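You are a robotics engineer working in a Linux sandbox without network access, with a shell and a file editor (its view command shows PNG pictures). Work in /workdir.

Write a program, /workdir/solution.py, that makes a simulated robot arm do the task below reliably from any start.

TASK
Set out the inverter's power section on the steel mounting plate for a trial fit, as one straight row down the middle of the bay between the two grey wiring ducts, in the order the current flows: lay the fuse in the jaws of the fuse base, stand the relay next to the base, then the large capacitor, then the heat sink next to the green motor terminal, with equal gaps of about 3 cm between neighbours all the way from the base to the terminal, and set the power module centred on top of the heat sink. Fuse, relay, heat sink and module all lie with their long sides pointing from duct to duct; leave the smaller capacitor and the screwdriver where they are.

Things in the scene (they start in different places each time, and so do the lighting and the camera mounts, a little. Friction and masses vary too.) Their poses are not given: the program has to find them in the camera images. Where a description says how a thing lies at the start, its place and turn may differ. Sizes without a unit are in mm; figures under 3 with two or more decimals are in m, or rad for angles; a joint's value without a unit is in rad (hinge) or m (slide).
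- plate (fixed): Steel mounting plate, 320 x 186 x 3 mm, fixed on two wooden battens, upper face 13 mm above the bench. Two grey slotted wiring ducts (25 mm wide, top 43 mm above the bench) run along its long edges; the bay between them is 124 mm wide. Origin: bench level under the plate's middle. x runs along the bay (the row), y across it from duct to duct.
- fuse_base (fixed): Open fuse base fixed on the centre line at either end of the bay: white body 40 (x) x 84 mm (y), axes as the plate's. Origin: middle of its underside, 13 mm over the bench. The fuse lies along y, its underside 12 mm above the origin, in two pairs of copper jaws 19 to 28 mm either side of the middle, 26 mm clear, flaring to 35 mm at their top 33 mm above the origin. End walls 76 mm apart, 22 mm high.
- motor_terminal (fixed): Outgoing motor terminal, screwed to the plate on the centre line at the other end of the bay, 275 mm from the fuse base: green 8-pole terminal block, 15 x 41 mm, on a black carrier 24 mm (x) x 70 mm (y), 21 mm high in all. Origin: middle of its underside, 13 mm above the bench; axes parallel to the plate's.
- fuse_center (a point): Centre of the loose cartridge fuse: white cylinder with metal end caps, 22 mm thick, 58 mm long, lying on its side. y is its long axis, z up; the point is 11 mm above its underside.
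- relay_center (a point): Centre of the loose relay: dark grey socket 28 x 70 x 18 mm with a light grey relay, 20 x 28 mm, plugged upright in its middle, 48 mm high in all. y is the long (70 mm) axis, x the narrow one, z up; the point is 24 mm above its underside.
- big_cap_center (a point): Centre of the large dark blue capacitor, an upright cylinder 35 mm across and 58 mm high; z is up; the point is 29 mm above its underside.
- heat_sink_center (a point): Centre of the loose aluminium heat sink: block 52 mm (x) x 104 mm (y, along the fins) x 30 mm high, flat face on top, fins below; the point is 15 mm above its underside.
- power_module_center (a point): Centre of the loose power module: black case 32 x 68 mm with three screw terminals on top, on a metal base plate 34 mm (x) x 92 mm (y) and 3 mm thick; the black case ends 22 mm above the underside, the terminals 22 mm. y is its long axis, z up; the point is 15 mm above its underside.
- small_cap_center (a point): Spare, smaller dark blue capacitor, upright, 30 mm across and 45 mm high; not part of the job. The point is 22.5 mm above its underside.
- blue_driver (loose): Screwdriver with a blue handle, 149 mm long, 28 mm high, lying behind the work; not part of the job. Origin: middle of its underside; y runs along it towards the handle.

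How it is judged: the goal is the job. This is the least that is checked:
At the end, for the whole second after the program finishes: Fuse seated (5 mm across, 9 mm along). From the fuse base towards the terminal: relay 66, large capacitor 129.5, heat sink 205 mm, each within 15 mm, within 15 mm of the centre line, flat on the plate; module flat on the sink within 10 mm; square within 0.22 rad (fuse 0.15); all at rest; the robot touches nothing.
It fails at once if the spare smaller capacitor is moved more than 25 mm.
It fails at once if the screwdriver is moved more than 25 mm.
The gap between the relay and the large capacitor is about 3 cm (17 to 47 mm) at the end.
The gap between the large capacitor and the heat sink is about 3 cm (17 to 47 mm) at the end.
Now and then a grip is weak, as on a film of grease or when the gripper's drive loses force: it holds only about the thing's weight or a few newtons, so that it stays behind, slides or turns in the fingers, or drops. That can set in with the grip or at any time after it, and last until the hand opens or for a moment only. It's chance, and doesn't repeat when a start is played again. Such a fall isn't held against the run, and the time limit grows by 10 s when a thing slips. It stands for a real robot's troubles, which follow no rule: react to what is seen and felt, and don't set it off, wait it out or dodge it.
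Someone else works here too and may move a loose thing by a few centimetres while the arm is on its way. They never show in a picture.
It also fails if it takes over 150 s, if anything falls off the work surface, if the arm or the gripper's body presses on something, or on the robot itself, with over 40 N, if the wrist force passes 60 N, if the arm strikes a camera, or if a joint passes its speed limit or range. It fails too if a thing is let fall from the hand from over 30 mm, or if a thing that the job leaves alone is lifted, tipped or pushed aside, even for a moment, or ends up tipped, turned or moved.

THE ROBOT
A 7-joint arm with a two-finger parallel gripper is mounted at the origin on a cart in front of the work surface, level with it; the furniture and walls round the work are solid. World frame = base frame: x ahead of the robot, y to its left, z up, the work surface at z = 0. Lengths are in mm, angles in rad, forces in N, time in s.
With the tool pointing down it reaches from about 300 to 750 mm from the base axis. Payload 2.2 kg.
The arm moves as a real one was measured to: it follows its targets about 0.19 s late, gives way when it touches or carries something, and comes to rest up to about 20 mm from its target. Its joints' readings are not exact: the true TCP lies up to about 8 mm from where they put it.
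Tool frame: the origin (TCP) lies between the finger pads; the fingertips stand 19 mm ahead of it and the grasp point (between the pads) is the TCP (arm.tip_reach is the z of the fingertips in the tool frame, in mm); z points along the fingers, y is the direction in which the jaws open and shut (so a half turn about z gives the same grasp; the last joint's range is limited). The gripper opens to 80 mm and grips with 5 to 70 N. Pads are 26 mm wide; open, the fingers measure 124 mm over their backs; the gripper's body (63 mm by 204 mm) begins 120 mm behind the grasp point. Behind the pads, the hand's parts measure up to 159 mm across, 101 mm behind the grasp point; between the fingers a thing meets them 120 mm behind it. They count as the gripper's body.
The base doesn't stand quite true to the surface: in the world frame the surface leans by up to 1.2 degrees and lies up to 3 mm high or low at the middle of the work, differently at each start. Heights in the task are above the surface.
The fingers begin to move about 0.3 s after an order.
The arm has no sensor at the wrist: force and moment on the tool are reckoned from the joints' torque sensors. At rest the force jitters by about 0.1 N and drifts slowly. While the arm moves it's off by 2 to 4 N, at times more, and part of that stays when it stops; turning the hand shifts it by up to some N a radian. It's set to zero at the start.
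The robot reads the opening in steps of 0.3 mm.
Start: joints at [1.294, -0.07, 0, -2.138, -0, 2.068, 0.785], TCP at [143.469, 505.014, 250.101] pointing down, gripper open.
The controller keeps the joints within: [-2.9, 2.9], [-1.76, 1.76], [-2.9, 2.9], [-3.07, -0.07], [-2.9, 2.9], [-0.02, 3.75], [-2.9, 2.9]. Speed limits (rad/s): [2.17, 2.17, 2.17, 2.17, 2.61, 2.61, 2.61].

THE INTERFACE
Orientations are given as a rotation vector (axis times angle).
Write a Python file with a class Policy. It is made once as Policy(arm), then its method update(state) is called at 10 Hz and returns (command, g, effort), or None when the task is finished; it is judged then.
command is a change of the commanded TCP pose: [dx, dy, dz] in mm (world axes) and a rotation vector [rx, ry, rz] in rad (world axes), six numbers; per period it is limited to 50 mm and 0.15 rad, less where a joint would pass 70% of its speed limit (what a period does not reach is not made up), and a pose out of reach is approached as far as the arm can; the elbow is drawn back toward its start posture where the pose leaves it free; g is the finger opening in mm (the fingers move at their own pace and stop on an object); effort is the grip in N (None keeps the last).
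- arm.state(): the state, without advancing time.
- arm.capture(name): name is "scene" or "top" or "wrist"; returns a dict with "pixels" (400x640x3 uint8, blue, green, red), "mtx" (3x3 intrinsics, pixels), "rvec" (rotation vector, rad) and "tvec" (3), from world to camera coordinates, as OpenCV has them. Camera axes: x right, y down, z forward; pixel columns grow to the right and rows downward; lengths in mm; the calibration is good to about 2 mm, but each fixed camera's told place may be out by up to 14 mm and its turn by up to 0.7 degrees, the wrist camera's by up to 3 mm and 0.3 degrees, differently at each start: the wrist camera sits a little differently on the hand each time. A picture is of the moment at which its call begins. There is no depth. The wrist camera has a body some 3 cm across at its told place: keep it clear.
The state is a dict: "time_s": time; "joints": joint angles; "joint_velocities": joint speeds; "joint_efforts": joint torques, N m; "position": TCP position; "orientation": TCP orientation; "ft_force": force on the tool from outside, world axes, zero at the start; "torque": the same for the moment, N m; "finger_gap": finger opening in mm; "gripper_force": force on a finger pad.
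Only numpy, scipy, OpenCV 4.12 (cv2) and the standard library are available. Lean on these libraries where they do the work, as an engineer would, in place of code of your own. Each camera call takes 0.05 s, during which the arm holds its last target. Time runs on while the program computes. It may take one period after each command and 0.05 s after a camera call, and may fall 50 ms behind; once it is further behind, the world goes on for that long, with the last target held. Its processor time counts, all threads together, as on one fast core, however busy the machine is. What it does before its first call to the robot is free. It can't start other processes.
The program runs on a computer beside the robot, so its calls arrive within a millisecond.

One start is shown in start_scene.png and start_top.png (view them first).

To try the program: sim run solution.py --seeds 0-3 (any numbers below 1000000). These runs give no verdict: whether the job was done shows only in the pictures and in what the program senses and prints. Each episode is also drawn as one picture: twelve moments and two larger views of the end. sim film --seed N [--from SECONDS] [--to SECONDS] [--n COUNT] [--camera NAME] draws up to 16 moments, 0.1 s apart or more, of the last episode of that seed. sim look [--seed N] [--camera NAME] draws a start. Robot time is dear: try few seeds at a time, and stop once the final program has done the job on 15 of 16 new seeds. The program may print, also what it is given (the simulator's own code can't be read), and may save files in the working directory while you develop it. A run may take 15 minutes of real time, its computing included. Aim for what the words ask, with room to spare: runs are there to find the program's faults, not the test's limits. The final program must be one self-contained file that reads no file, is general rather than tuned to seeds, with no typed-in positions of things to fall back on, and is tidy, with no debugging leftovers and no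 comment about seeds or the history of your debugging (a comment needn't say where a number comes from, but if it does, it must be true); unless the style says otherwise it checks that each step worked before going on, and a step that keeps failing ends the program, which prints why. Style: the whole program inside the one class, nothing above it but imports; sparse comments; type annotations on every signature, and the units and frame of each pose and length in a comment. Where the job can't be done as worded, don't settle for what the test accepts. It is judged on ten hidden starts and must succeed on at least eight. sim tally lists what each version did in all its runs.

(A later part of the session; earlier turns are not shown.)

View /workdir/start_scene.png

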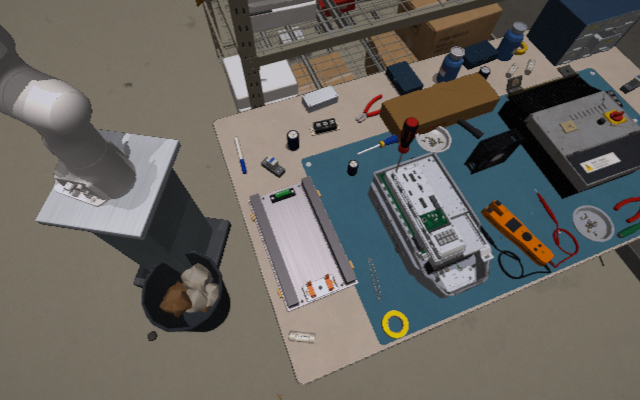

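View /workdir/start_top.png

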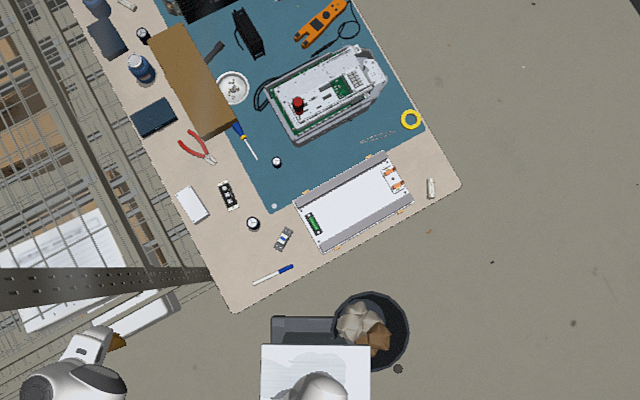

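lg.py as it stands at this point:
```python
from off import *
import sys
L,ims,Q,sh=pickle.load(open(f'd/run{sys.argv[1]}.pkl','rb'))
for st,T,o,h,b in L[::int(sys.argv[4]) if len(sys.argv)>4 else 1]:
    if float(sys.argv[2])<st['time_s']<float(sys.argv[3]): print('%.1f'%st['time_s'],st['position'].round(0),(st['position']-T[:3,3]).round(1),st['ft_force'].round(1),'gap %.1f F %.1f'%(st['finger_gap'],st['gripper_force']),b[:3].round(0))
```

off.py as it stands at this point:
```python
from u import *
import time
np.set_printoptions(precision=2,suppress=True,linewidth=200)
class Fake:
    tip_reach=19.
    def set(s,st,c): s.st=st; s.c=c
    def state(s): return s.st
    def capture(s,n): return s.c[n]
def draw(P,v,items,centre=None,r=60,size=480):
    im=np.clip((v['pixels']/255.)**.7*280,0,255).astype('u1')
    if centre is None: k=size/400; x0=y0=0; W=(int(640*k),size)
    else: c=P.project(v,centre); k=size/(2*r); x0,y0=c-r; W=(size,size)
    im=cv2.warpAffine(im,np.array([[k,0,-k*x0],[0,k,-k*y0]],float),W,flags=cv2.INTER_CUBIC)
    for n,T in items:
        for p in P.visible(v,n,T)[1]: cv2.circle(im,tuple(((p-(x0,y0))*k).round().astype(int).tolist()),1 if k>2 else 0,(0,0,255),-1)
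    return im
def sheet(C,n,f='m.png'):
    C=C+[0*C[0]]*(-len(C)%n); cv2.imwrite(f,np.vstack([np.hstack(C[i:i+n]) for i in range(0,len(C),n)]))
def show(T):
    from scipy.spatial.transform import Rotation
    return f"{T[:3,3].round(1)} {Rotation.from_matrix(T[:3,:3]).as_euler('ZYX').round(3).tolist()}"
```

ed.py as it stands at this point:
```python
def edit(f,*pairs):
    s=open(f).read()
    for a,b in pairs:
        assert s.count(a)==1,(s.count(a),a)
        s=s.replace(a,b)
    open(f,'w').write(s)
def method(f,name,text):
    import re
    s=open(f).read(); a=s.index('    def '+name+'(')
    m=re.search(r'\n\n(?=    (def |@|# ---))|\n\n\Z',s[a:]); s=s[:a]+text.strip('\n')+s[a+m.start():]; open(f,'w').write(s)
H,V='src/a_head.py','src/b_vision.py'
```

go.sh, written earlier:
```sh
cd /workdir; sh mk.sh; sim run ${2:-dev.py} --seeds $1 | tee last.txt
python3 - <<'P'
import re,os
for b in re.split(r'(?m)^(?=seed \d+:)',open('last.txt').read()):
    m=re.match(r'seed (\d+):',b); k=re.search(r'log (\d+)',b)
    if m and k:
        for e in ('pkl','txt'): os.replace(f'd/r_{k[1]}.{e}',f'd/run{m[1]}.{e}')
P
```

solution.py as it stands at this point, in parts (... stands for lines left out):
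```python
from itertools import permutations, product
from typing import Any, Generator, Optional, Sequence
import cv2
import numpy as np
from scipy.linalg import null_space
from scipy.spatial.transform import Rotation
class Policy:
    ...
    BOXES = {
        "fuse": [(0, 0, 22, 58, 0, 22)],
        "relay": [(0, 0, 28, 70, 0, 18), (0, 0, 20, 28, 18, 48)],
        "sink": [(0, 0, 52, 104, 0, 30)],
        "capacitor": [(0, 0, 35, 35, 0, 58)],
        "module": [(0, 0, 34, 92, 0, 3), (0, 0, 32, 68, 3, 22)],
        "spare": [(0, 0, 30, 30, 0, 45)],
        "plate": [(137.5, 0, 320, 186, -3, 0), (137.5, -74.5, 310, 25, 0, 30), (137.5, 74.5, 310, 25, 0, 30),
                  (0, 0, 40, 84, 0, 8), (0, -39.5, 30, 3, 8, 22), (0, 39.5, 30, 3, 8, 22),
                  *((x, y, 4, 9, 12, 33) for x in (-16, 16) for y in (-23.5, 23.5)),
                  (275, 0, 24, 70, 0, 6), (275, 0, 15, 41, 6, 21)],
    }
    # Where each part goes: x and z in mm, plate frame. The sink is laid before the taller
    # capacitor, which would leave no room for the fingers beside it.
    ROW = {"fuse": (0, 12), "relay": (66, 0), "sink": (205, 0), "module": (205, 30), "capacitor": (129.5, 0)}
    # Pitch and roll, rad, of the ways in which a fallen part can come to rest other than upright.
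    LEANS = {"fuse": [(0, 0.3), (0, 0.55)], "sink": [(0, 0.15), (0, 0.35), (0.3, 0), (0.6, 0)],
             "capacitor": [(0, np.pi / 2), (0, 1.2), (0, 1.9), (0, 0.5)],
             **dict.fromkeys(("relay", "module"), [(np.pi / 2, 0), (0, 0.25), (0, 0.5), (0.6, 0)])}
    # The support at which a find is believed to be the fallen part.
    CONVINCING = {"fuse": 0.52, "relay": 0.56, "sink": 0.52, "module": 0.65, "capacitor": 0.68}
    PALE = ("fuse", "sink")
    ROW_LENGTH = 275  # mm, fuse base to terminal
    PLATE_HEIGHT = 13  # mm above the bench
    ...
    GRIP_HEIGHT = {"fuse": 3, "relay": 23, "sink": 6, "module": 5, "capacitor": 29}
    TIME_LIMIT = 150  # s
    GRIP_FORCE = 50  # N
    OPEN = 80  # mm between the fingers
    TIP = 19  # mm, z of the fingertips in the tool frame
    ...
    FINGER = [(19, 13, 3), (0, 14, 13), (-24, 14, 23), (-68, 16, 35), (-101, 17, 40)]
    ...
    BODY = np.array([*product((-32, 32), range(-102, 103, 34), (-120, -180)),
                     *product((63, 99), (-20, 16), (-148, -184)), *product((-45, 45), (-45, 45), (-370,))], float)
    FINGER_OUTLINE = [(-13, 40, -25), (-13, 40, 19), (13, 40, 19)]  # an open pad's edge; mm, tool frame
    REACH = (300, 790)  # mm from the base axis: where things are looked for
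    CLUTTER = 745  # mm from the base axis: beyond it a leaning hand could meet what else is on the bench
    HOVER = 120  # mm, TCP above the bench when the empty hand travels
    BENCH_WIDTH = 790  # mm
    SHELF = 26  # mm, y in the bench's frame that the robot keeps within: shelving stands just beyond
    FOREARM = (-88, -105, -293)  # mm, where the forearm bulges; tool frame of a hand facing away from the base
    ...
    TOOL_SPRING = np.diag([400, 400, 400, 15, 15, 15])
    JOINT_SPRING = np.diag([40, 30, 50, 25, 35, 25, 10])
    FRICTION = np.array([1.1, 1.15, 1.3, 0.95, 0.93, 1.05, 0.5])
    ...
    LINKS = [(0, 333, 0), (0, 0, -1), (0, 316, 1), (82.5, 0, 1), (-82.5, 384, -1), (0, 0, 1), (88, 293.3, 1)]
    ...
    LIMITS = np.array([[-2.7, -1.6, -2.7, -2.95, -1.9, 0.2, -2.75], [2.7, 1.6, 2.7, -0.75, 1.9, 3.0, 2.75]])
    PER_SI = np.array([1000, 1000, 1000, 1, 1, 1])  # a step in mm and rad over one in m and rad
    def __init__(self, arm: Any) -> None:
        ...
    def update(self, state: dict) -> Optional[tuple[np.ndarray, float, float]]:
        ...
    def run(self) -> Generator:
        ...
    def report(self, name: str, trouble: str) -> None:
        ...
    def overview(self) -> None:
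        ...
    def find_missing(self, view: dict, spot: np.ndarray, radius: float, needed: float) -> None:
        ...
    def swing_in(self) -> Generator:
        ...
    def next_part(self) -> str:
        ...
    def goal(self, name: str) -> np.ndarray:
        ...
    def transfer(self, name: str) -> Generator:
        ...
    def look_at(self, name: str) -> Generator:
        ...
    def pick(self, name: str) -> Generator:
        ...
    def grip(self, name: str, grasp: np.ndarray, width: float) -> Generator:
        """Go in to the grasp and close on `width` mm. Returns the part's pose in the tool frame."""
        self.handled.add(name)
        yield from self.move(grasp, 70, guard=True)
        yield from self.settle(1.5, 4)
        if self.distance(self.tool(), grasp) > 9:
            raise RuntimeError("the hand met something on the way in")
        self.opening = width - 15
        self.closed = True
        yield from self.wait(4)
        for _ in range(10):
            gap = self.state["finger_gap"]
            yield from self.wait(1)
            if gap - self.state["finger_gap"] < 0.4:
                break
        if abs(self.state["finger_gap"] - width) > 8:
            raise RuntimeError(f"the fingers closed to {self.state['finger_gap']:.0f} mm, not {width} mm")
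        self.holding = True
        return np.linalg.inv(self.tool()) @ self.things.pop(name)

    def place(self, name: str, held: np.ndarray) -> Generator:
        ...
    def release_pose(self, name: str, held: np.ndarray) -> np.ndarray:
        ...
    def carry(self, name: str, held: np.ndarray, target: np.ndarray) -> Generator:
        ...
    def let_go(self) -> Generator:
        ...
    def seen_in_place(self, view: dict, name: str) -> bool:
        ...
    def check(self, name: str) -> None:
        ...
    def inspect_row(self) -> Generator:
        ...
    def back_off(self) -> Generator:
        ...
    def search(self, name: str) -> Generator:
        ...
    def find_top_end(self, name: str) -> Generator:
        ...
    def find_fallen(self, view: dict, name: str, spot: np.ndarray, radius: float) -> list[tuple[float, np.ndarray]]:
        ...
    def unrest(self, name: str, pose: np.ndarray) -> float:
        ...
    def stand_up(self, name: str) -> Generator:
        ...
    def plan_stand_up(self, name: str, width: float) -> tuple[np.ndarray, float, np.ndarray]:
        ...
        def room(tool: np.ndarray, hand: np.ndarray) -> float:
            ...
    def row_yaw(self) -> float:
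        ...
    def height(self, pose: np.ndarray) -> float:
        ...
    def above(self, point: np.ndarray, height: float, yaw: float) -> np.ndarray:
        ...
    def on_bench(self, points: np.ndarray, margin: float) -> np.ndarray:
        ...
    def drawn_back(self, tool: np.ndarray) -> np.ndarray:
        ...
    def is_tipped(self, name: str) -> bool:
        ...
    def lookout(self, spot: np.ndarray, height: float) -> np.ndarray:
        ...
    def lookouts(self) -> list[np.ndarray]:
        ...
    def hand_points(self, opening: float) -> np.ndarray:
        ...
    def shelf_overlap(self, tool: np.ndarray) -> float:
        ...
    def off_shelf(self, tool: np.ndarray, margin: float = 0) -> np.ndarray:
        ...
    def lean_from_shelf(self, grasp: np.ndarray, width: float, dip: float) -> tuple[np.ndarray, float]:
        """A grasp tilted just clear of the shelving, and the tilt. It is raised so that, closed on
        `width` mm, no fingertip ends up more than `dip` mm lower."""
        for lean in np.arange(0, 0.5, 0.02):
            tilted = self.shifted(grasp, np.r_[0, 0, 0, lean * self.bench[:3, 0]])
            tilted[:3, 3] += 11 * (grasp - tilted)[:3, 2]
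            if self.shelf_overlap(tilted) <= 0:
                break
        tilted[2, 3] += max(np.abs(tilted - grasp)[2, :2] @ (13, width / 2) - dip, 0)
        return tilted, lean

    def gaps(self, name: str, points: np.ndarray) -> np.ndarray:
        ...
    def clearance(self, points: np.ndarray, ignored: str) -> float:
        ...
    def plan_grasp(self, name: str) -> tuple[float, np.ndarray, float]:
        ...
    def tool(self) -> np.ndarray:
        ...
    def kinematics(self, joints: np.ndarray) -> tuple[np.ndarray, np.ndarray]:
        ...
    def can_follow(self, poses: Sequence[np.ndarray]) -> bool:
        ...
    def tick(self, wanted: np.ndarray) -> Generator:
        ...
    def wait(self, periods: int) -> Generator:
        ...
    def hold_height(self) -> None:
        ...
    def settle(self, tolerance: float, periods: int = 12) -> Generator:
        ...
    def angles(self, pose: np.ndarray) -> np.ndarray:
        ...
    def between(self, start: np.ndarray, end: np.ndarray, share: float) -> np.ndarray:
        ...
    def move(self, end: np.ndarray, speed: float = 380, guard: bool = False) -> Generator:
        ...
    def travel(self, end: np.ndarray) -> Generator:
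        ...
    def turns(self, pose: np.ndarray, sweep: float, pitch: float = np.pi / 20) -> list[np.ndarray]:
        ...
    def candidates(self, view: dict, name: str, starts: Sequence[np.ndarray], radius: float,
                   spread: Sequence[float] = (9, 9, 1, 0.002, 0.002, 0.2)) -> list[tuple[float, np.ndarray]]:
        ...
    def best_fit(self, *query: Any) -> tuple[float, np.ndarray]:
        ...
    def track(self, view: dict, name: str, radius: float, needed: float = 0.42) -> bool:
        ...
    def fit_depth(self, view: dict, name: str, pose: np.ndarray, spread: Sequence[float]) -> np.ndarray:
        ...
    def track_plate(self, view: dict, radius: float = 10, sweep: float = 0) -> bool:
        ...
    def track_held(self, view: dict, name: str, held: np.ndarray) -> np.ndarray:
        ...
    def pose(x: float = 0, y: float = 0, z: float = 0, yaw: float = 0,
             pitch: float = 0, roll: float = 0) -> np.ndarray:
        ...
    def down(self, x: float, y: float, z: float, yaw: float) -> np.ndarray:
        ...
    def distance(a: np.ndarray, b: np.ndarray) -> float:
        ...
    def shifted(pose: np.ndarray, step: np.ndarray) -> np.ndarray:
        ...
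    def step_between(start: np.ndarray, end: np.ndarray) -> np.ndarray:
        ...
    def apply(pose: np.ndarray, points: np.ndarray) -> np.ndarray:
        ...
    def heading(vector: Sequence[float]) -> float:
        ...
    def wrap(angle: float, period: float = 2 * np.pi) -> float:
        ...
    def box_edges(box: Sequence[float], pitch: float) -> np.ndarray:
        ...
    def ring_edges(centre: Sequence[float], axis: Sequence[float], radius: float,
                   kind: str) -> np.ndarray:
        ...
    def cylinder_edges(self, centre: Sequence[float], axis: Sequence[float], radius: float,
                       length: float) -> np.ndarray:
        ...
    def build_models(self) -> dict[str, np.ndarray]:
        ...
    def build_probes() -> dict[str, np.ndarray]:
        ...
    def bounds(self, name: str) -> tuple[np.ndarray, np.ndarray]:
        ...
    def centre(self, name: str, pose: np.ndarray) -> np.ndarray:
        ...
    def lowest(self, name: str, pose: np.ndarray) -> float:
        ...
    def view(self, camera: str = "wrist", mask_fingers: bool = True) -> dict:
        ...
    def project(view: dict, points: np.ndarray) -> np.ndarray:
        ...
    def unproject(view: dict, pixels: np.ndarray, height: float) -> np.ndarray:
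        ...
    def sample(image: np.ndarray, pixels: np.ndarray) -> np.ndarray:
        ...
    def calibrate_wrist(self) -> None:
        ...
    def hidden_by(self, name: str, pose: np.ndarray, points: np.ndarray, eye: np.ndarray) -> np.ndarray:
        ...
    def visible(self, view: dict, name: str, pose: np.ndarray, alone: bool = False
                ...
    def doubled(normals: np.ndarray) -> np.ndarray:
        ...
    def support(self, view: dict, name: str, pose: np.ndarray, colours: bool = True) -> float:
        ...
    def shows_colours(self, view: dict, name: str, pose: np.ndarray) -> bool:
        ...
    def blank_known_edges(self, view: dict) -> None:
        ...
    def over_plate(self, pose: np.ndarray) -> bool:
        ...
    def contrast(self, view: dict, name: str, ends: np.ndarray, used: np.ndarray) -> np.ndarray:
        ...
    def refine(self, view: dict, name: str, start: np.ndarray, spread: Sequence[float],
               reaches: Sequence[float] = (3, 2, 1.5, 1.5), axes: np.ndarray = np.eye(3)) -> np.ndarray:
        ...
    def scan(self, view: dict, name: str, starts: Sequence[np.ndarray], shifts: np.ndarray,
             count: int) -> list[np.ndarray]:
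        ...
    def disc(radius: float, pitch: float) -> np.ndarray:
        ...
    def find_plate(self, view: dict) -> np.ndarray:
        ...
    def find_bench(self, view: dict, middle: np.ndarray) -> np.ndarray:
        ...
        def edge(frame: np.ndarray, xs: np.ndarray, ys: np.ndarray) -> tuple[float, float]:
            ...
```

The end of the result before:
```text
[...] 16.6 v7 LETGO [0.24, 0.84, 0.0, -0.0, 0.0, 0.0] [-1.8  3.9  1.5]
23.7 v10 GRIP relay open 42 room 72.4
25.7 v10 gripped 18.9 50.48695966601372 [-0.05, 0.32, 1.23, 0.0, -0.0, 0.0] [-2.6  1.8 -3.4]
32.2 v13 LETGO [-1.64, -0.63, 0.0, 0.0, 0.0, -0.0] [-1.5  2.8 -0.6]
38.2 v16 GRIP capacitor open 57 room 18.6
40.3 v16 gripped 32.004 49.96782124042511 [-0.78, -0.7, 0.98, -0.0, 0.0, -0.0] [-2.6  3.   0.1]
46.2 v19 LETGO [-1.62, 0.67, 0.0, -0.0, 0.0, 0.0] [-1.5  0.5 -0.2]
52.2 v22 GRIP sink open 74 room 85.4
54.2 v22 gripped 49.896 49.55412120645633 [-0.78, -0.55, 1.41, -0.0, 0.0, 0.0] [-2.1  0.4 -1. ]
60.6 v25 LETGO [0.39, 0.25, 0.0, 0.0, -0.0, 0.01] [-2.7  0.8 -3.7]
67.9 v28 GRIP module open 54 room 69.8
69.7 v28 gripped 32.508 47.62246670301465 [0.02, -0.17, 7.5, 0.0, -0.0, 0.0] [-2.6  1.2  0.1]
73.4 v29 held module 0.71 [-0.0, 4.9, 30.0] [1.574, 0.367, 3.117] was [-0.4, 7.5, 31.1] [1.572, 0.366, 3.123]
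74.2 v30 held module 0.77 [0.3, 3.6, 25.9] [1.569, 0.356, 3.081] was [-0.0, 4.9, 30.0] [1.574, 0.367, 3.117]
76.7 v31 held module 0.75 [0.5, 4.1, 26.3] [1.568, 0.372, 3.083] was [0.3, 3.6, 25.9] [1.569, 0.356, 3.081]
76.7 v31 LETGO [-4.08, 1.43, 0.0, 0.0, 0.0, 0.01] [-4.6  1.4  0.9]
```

```bash
cd /workdir && export OMP_NUM_THREADS=1 && python3 lg.py 203 66.8 70.6 1; python3 lg.py 203 58.4 62.4 2; python3 - <<'E'
from off import *
from solution import Policy
L,ims,Q,sh=pickle.load(open('d/run203.pkl','rb'))
F=[(round(np.linalg.norm(l[0]['ft_force']),1),round(l[0]['time_s'],1)) for l in L]; print(sorted(F)[-8:])
for l in L:
    if 67.8<l[0]['time_s']<69.8: s=l[0]; print('%.1f'%s['time_s'],s['ft_force'],s['torque'],s['joints'] if abs(s['time_s']-68.6)<.06 else '',np.array(s['joint_efforts']))
A=Fake(); A.set(*ims[1]); P=Policy(A); P.camera_shift=sh; P.overview(); q=[q for q in Q if q[0]==2][0]; B=q[4]['plate']@np.linalg.inv(P.things['plate'])@P.bench; print(show(B))
T=[q for q in Q if q[0]==28][0][3][1]; print((np.linalg.inv(B)@T)[:3,3])
C=[]
for i in (2,27,28):
    A.set(*ims[i]); v=P.view(); im=draw(P,v,[],size=400); cv2.polylines(im,[P.project(v,P.apply(B,np.array([(300,0,0),(0,0,0),(0,-200,0)]))).round().astype('i4')],False,(0,255,0)); C.append(im)
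sheet(C,3)
E
sim film --seed 203 --from 67.6 --to 69.2 --n 4 --camera top
```

View /workdir/m.png

```text
66.8 [389. 282.  50.] [-0.7 -1.  -0.4] [-3.7  0.6 -1.6] gap 53.9 F 0.0 [2. 1. 4.]
67.0 [389. 282.  50.] [-0.5 -0.6  0.5] [-3.   0.6 -1.2] gap 53.9 F 0.0 [2. 1. 4.]
67.1 [389. 283.  50.] [-0.3 -0.3  0.6] [-2.9  0.9 -1.4] gap 53.9 F 0.0 [2. 1. 4.]
67.2 [389. 283.  51.] [ 0.4 -0.1  0.9] [-3.   0.2 -1.6] gap 53.9 F 0.0 [2. 1. 4.]
67.3 [390. 282.  51.] [ 1.2 -0.8  1. ] [-2.7 -0.  -2.1] gap 53.9 F 0.0 [2. 1. 4.]
67.4 [391. 282.  51.] [ 1.5 -0.8  1.1] [-2.9 -0.4 -2.1] gap 53.9 F 0.0 [2. 1. 4.]
67.5 [391. 282.  51.] [ 1.8 -0.6  1.3] [-3.  -0.1 -2.5] gap 53.9 F 0.0 [2. 1. 3.]
67.6 [391. 282.  51.] [ 2.2 -0.7  1.4] [-2.9 -0.3 -2.8] gap 53.9 F 0.0 [1. 1. 3.]
67.7 [391. 282.  51.] [ 2.3 -0.8  1.4] [-2.8 -0.4 -2.6] gap 53.9 F 0.0 [1. 1. 3.]
67.8 [391. 283.  51.] [ 1.9 -0.3  1.4] [-3.  -0.2 -2.8] gap 53.9 F 0.0 [1. 1. 3.]
67.9 [390. 284.  51.] [1.5 0.1 2.9] [-2.7 -0.  -2.7] gap 53.9 F 0.0 [1. 1. 3.]
68.0 [390. 284.  51.] [ 1.9 -0.7  7. ] [-2.8 -0.2 -2.6] gap 53.9 F 0.0 [0. 1. 2.]
68.1 [389. 284.  50.] [ 2.4 -2.3 12.2] [-2.4 -0.4 -2.1] gap 53.9 F 0.0 [0. 1. 2.]
68.2 [388. 285.  48.] [ 2.6 -4.  16. ] [-2.5  0.6 -1.9] gap 53.9 F 0.0 [0. 1. 2.]
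68.3 [387. 286.  44.] [ 2.8 -5.1 17.5] [-3.   0.9  0.1] gap 53.9 F 0.0 [1. 1. 2.]
68.4 [386. 287.  38.] [ 2.6 -5.3 16.1] [-3.3  1.2 -0.3] gap 53.9 F 0.0 [1. 1. 2.]
68.5 [385. 288.  32.] [ 1.8 -4.7 11.4] [-3.6  1.4 -0.2] gap 53.9 F 0.0 [1. 1. 2.]
68.6 [385. 289.  27.] [ 1.5 -3.8  0. ] [-9.4 -6.3 21.1] gap 53.9 F 11.5 [0. 1. 2.]
68.7 [385. 289.  28.] [ 1.8 -3.5  0.7] [-7.1 -3.8  9.5] gap 53.9 F 5.0 [0. 2. 2.]
68.8 [386. 289.  28.] [ 1.9 -3.4  1. ] [-6.4 -1.4  5.7] gap 53.9 F 3.0 [-0.  2.  2.]
68.9 [386. 290.  29.] [ 1.9 -2.9  1.2] [-4.4 -0.9  2.3] gap 53.9 F 1.7 [-0.  3.  2.]
69.0 [385. 290.  29.] [ 1.8 -2.3  1.4] [-3.7 -0.2  0.8] gap 53.9 F 0.9 [-1.  3.  2.]
69.1 [385. 291.  29.] [ 1.3 -1.4  1.4] [-2.9  0.5  0.3] gap 53.9 F 0.6 [-1.  3.  1.]
69.2 [384. 292.  29.] [ 0.8 -0.8  1.4] [-2.7  0.3  0.4] gap 53.9 F 0.6 [-1.  3.  1.]
69.3 [384. 292.  29.] [ 0.6 -0.5  1.4] [-2.5  0.3  0.3] gap 53.9 F 0.5 [-1.  3.  1.]
69.4 [384. 292.  29.] [ 0.5 -0.4  1.3] [-2.6  0.9 -0.6] gap 47.9 F 0.0 [-1.  4.  1.]
69.5 [384. 292.  28.] [ 0.2 -0.5  0.9] [-2.5  1.2 -1. ] gap 38.3 F 0.1 [-1.  4.  1.]
69.6 [384. 292.  28.] [ 0.  -0.2  0.8] [-2.5  1.2 -0. ] gap 32.5 F 47.6 [-1.  4.  1.]
69.7 [384. 292.  28.] [ 0.  -0.2 -1.2] [-2.6  1.2  0.1] gap 32.5 F 47.6 [-1.  4.  0.]
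69.8 [384. 292.  28.] [ 0.  -0.2 -6.5] [-2.4  1.1  0.2] gap 32.5 F 47.6 [-1.  4.  0.]
69.9 [383. 293.  28.] [ -0.2   0.2 -14.6] [-2.5  0.8 -1.3] gap 32.5 F 47.5 [-1.  4.  0.]
70.0 [383. 294.  28.] [ -1.    1.1 -24.6] [-2.8  1.4 -3.8] gap 32.5 F 47.3 [-1.  4.  0.]
70.1 [382. 295.  30.] [ -1.4   2.2 -34.5] [-2.8  1.1 -4.8] gap 32.5 F 47.3 [-1.  3.  1.]
70.2 [382. 295.  35.] [ -1.8   2.8 -41.3] [-3.1  0.6 -4.1] gap 32.5 F 47.3 [-1.  3.  1.]
70.3 [382. 295.  45.] [ -1.5   2.4 -43.8] [-4.2  1.  -4.6] gap 32.5 F 47.3 [-1.  3.  1.]
70.4 [383. 294.  58.] [ -0.4   1.9 -42.3] [-3.9  1.3 -3.2] gap 32.5 F 47.3 [-1.  3.  1.]
70.5 [384. 294.  72.] [  0.4   1.8 -38.3] [-4.2  0.4 -3.3] gap 32.5 F 47.3 [-1.  3.  2.]
70.6 [384. 294.  86.] [  0.5   1.9 -32.7] [-4.2  0.3 -1.6] gap 32.5 F 47.3 [-1.  3.  2.]
58.6 [632. -41.  78.] [-0.1  1.5 18. ] [-3.5  0.4 -3.1] gap 49.9 F 49.5 [-0.  1.  8.]
58.8 [630. -41.  59.] [-2.   1.8 -0.8] [-2.7  0.2 -4.3] gap 49.9 F 49.5 [0. 0. 9.]
59.0 [629. -41.  57.] [-2.5  1.6 -2.3] [-3.1  0.8 -3.4] gap 49.9 F 49.5 [ 1. -0. 10.]
59.2 [631. -42.  58.] [-0.1 -0.  -1.5] [-3.4  0.9 -2.9] gap 49.9 F 49.5 [ 1. -1. 10.]
59.5 [631. -42.  58.] [ 0.3 -0.4 -1.2] [-3.3  0.8 -3.3] gap 49.9 F 49.5 [ 1. -1. 11.]
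59.7 [631. -43.  59.] [ 0.4 -0.6  3.9] [-3.4  0.7 -2.9] gap 49.9 F 49.5 [ 1. -1. 11.]
59.9 [632. -42.  59.] [ 1.2 -0.  12.6] [-4.6  0.7 -3.1] gap 49.9 F 49.5 [ 1. -1. 11.]
60.1 [632. -42.  55.] [ 0.6 -0.  13. ] [-4.7  0.5 -3.4] gap 49.9 F 49.5 [ 1. -1. 10.]
60.3 [631. -42.  45.] [-0.4 -0.1  3.3] [-3.   1.  -1.2] gap 49.9 F 49.7 [ 1. -1.  9.]
60.5 [631. -42.  45.] [0.4 0.2 3.3] [-2.7  0.8 -3.7] gap 49.9 F 49.5 [ 1. -1.  8.]
60.8 [631. -42.  45.] [ 0.4  0.3 -0. ] [-2.6  0.7 -3.7] gap 49.9 F 49.5 [ 1. -1.  8.]
61.0 [631. -42.  45.] [ 0.4  0.3 -0. ] [-2.6  0.7 -3.6] gap 49.9 F 49.5 [ 0. -1.  8.]
61.2 [632. -42.  45.] [1.3 0.4 0.7] [-2.7  1.3 -2.5] gap 60.5 F 0.0 [ 0. -1.  8.]
61.4 [633. -42.  46.] [ 1.   0.6 -9. ] [-2.5  1.1 -2.9] gap 61.0 F 0.0 [-0. -1.  8.]
61.6 [634. -42.  51.] [ -0.4   0.7 -27.7] [-2.8  1.3 -2.9] gap 61.0 F 0.0 [-1. -1.  7.]
61.8 [638. -42.  68.] [  0.4   0.9 -36.4] [-2.1  1.  -2.3] gap 61.0 F 0.0 [-2. -1.  7.]
62.0 [640. -43.  96.] [  0.6   0.5 -27.2] [-1.4  2.4 -1.9] gap 61.0 F 0.0 [-2. -1.  6.]
62.2 [641. -43. 121.] [ 1.8  0.3 -4.5] [-2.9  0.9 -0.3] gap 61.0 F 0.0 [-3. -1.  5.]
62.4 [643. -43. 130.] [2.9 0.3 3.9] [-1.6  1.6 -2.1] gap 61.0 F 0.0 [-3. -1.  4.]
[(np.float64(6.5), 71.2), (np.float64(6.7), 57.0), (np.float64(6.7), 71.4), (np.float64(6.8), 35.6), (np.float64(6.8), 58.7), (np.float64(8.7), 68.8), (np.float64(12.5), 68.7), (np.float64(23.9), 68.6)]
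67.9 [-2.74 -0.01 -2.67] [-0.68 -0.83  0.09]  [  0.07 -32.36  -0.45  19.44   0.55   1.54   0.23]
68.0 [-2.78 -0.22 -2.61] [-0.63 -0.85  0.1 ]  [  0.13 -31.83  -0.33  19.2    0.64   1.71   0.25]
68.1 [-2.41 -0.42 -2.06] [-0.59 -0.79  0.08]  [  0.52 -30.72   0.12  18.72   0.98   2.51   0.06]
68.2 [-2.49  0.58 -1.9 ] [-0.76 -0.81  0.09]  [  0.18 -30.78  -0.1   18.5    1.13   2.58   0.09]
68.3 [-3.02  0.89  0.13] [-0.76 -0.88  0.09]  [ -0.03 -30.08   0.01  17.89   1.11   2.47  -0.17]
68.4 [-3.27  1.23 -0.32] [-0.81 -0.91  0.09]  [ -0.46 -30.73   0.09  17.87   1.18   2.4   -0.32]
68.5 [-3.65  1.39 -0.18] [-0.84 -0.99  0.11]  [ -0.71 -31.23   0.31  17.98   1.15   2.48  -0.19]
68.6 [-9.36 -6.33 21.07] [-1.72  1.54  0.88] [ 0.37  0.24  0.15 -2.43  0.63  2.57  0.16] [ -0.31 -29.36   0.84  17.07   1.31   2.38  -0.36]
68.7 [-7.06 -3.81  9.54] [-1.29  0.13  0.52] [ 0.37  0.23  0.15 -2.43  0.63  2.57  0.16] [  0.14 -29.5    1.19  17.48   1.22   2.13  -0.07]
68.8 [-6.35 -1.43  5.71] [-1.14 -0.21  0.41]  [ -0.08 -31.72   0.89  18.18   0.94   1.34   0.21]
68.9 [-4.43 -0.93  2.29] [-1.09 -0.84  0.23]  [  0.11 -31.96   0.95  18.37   0.87   1.26   0.12]
69.0 [-3.72 -0.24  0.77] [-0.88 -1.03  0.15]  [  0.08 -31.74   1.04  18.17   0.96   1.31   0.21]
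69.1 [-2.89  0.45  0.27] [-0.84 -0.96  0.1 ]  [ -0.   -31.72   0.96  17.92   0.97   1.38   0.15]
69.2 [-2.7   0.29  0.41] [-0.79 -0.89  0.1 ]  [ -0.13 -31.62   0.87  17.91   0.99   1.35   0.12]
69.3 [-2.47  0.35  0.28] [-0.8  -0.85  0.08]  [ -0.06 -31.58   0.92  17.72   1.03   1.34   0.12]
69.4 [-2.63  0.85 -0.6 ] [-0.78 -0.78  0.07]  [ -0.04 -31.41   0.74  17.7    0.99   1.31   0.1 ]
69.5 [-2.53  1.23 -0.99] [-0.88 -0.8   0.06]  [ -0.29 -31.78   0.61  17.76   0.92   1.35   0.05]
69.6 [-2.49  1.23 -0.02] [-0.83 -0.84  0.07]  [ -0.45 -31.66   0.51  17.79   1.01   1.34   0.13]
69.7 [-2.61  1.25  0.15] [-0.81 -0.83  0.08]  [ -0.37 -31.68   0.43  17.85   1.03   1.31   0.15]
69.8 [-2.39  1.07  0.15] [-0.82 -0.82  0.06]  [ -0.19 -32.18   0.36  17.9    0.72   1.32   0.36]
[241.  244.9   0.7] [0.521, -0.01, -0.007]
[147.83 -26.21  -4.83]
picture: /workdir/pics/part_9_203.png
```

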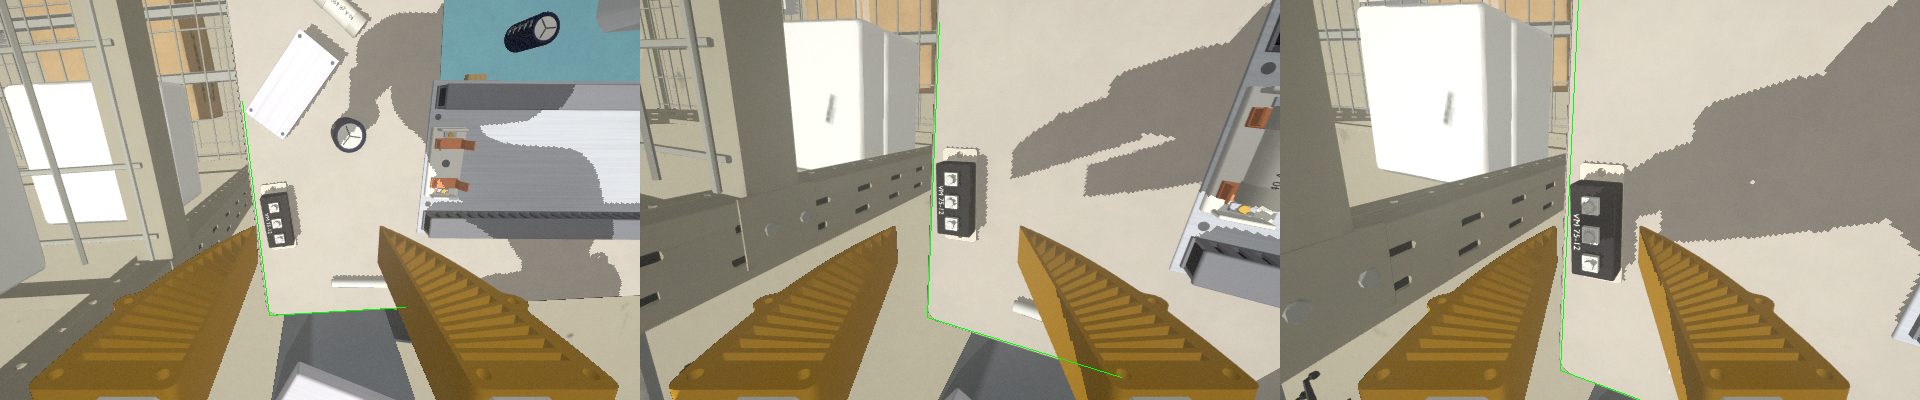

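```bash
cd /workdir && export OMP_NUM_THREADS=1 && python3 - <<'E'
from ed import *
edit(H,("""        yield from self.move(grasp, 70, guard=True)
        yield from self.settle(1.5, 4)
        if self.distance(self.tool(), grasp) > 9:""","""        leaning = abs(grasp[2, 1]) > 0.1
        yield from self.move(grasp, 45 if leaning else 70, guard=True)
        if leaning:  # the lower finger lands first, so narrow the jaws to let the hand sink further
            self.opening = width + 7
            yield from self.wait(4)
            yield from self.move(grasp, 30, guard=True)
        yield from self.settle(1.5, 4)
        if self.distance(self.tool(), grasp) > 10:"""),
("(13, width / 2) - dip","(13, width / 2 + 4) - dip"),
("which would leave no room for the fingers beside it","which would leave little room for the fingers beside it"))
E
sh go.sh 69,46,27; grep -h "GRIP\|gripped\|held module\|held fuse" d/run69.txt d/run46.txt d/run27.txt | cut -c1-130
```

```text
seed 69: ran (80.93 s, 2.52 s of it while the program computed)
  peaks (forces smoothed over 0.04 s; joint_speed as a share of its limit): {'wrist_N': 9.0, 'joint_speed': 0.48}; upsets: ['relay was moved 24 mm at 5.6 s']
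  printed:
    log 125287
    Done. Seen off the goal, along and across the row: fuse -1.5 -0.7 mm -0.01 rad, relay -0.0 -3.0 mm +0.01 rad, sink -0.3 -0.0 mm +0.00 rad, module -2.1 -2.7 mm +0.00 rad, capacitor -0.5 -0.2 mm +0.00 rad
    log 125287
seed 46: ran (79.02 s, 2.22 s of it while the program computed)
  peaks (forces smoothed over 0.04 s; joint_speed as a share of its limit): {'wrist_N': 9.78, 'joint_speed': 0.37}
  printed:
    log 340607
    Done. Seen off the goal, along and across the row: fuse +0.9 -1.3 mm -0.00 rad, relay -0.2 -0.2 mm -0.00 rad, sink -5.3 -3.3 mm -0.00 rad, module +1.0 -1.1 mm -0.00 rad, capacitor -0.2 -1.3 mm +0.00 rad
    log 340607
seed 27: ran (78.12 s, 2.62 s of it while the program computed)
  peaks (forces smoothed over 0.04 s; joint_speed as a share of its limit): {'wrist_N': 8.91, 'joint_speed': 0.37}; upsets: ['relay was moved 32 mm at 13.3 s']
  printed:
    log 155481
    Done. Seen off the goal, along and across the row: fuse -3.9 -1.1 mm -0.10 rad, relay +0.3 -1.7 mm +0.01 rad, sink -0.6 -2.5 mm -0.00 rad, module -0.4 +0.2 mm +0.01 rad, capacitor +0.7 -1.5 mm +0.00 rad
    log 155481
seed 27 drawn, picture: /workdir/pics/film_37_27.png
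seed 46 drawn, picture: /workdir/pics/film_37_46.png
seed 69 drawn, picture: /workdir/pics/film_37_69.png
3 run
9.6 v4 GRIP fuse open 44 room 38.7
11.5 v4 gripped 19.151999999999997 49.92081642150879 [-1.08, -0.08, 1.18, -0.0, 0.0, 0.0] [-2.6  0.1 -0.7]
14.9 v5 held fuse 0.55 [0.4, -0.4, 23.1] [-1.569, 0.019, 3.127] was [1.1, -0.8, 23.2] [-1.569, 0.017, 3.127]
15.5 v6 held fuse 0.62 [0.5, -0.4, 23.1] [-1.569, 0.018, 3.127] was [0.4, -0.4, 23.1] [-1.569, 0.019, 3.127]
18.3 v7 held fuse 0.64 [0.5, -0.3, 23.1] [-1.569, 0.018, 3.127] was [0.5, -0.4, 23.1] [-1.569, 0.018, 3.127]
24.3 v10 GRIP relay open 42 room 27.1
26.3 v10 gripped 18.9 49.95501548051834 [0.74, 0.02, -0.7, -0.0, -0.0, -0.0] [-2.3  0.3 -1.3]
39.0 v16 GRIP sink open 74 room 56.1
41.0 v16 gripped 49.391999999999996 49.97726395726204 [0.28, 0.9, 0.53, 0.0, -0.0, -0.0] [1.3 1.3 0.7]
54.7 v22 GRIP module open 54 room 154.5
57.2 v22 gripped 33.768 49.614092562982165 [-1.14, -0.45, 2.52, -0.0, 0.0, 0.0] [-1.7 -1.   2.6]
60.5 v23 held module 0.66 [3.8, 5.1, 27.5] [1.578, 0.395, -3.105] was [1.7, 7.4, 27.9] [1.586, 0.405, -3.105]
61.1 v24 held module 0.63 [3.9, 5.0, 27.5] [1.575, 0.389, -3.105] was [3.8, 5.1, 27.5] [1.578, 0.395, -3.105]
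63.5 v25 held module 0.64 [3.9, 4.8, 27.6] [1.575, 0.389, -3.103] was [3.9, 5.0, 27.5] [1.575, 0.389, -3.105]
69.1 v28 GRIP capacitor open 57 room 14.8
71.2 v28 gripped 32.004 49.979538917541504 [-0.31, 0.13, -0.83, 0.0, 0.0, 0.0] [-2.6 -1.4 -2.3]
9.4 v4 GRIP relay open 42 room 35.7
11.4 v4 gripped 18.9 49.933637380599976 [-1.06, -0.18, 0.46, -0.0, 0.0, 0.0] [ 0.3 -1.1 -0.8]
23.4 v10 GRIP sink open 74 room 8.0
25.4 v10 gripped 49.391999999999996 49.98103514313698 [-0.28, -0.79, 0.52, -0.0, 0.0, -0.0] [ 0.6 -0.2 -0.7]
37.4 v16 GRIP fuse open 44 room 51.4
40.1 v16 gripped 21.168 46.56137113950763 [-0.77, -0.1, 1.73, -0.0, 0.0, 0.0] [ 4.1 -1.4  4.4]
44.1 v17 held fuse 0.60 [3.1, -0.6, 27.6] [1.597, 0.004, -2.986] was [3.4, 6.0, 26.6] [1.603, 0.356, -2.975]
46.2 v18 held fuse 0.54 [3.1, -0.8, 27.6] [1.594, 0.007, -2.986] was [3.1, -0.6, 27.6] [1.597, 0.004, -2.986]
48.1 v19 held fuse 0.51 [3.0, -0.3, 27.7] [1.593, 0.004, -2.987] was [3.1, -0.8, 27.6] [1.594, 0.007, -2.986]
54.8 v22 GRIP module open 54 room 133.5
56.6 v22 gripped 30.744 51.11802431246133 [-0.81, -0.14, -1.17, -0.0, 0.0, -0.0] [-0.2  0.1  0.5]
59.3 v23 held module 0.80 [0.5, 0.1, 22.8] [1.568, 0.015, -3.128] was [0.6, 0.8, 22.8] [1.57, 0.003, -3.127]
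60.4 v24 held module 0.81 [0.3, 0.0, 22.5] [1.567, 0.014, -3.131] was [0.5, 0.1, 22.8] [1.568, 0.015, -3.128]
61.9 v25 held module 0.82 [0.6, 0.1, 22.6] [1.568, 0.013, -3.129] was [0.3, 0.0, 22.5] [1.567, 0.014, -3.131]
67.0 v28 GRIP capacitor open 57 room 49.9
69.1 v28 gripped 32.004 49.95222508907318 [-0.55, -0.9, -0.46, -0.0, 0.0, 0.0] [ 0.6 -2.5  0.1]
9.5 v4 GRIP fuse open 44 room 18.2
11.4 v4 gripped 19.151999999999997 50.00207279094724 [-1.83, 0.8, 0.84, 0.0, 0.0, 0.0] [-4.2 -0.8 -0.3]
14.4 v5 held fuse 0.59 [1.7, 0.2, 22.8] [1.571, 0.009, -3.115] was [1.8, 1.3, 22.8] [1.574, 0.003, -3.114]
16.3 v6 held fuse 0.64 [1.8, 0.0, 22.7] [1.571, 0.01, -3.115] was [1.7, 0.2, 22.8] [1.571, 0.009, -3.115]
18.3 v7 held fuse 0.60 [1.7, 0.0, 22.6] [1.57, 0.01, -3.116] was [1.8, 0.0, 22.7] [1.571, 0.01, -3.115]
24.3 v10 GRIP relay open 36 room 6.7
26.3 v10 gripped 18.9 50.157321387086995 [-0.99, 0.53, 0.33, 0.0, 0.0, -0.0] [-2.6  0.7  1.8]
37.7 v16 GRIP sink open 68 room 8.1
39.7 v16 gripped 49.391999999999996 49.90291491150856 [0.59, 0.6, -0.41, -0.0, -0.0, -0.0] [-0.8 -0.1  1.1]
51.0 v22 GRIP capacitor open 57 room 12.7
53.1 v22 gripped 32.004 49.99996483325958 [-1.25, -0.86, 0.21, -0.0, 0.0, -0.0] [-2.5 -2.2  0.1]
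64.9 v28 GRIP module open 54 room 96.5
67.5 v28 gripped 32.508 48.893535471277936 [0.07, 0.46, 3.31, 0.0, -0.0, 0.0] [-0.5 -2.   4.4]
70.1 v29 held module 0.78 [1.8, 2.2, 24.6] [1.565, 0.227, 3.111] was [-0.9, 3.9, 26.8] [1.571, 0.231, 3.113]
70.8 v30 held module 0.82 [2.4, 1.4, 18.3] [1.564, 0.202, 3.06] was [1.8, 2.2, 24.6] [1.565, 0.227, 3.111]
73.4 v31 held module 0.76 [1.7, 2.2, 23.6] [1.557, 0.232, 3.065] was [2.4, 1.4, 18.3] [1.564, 0.202, 3.06]
```

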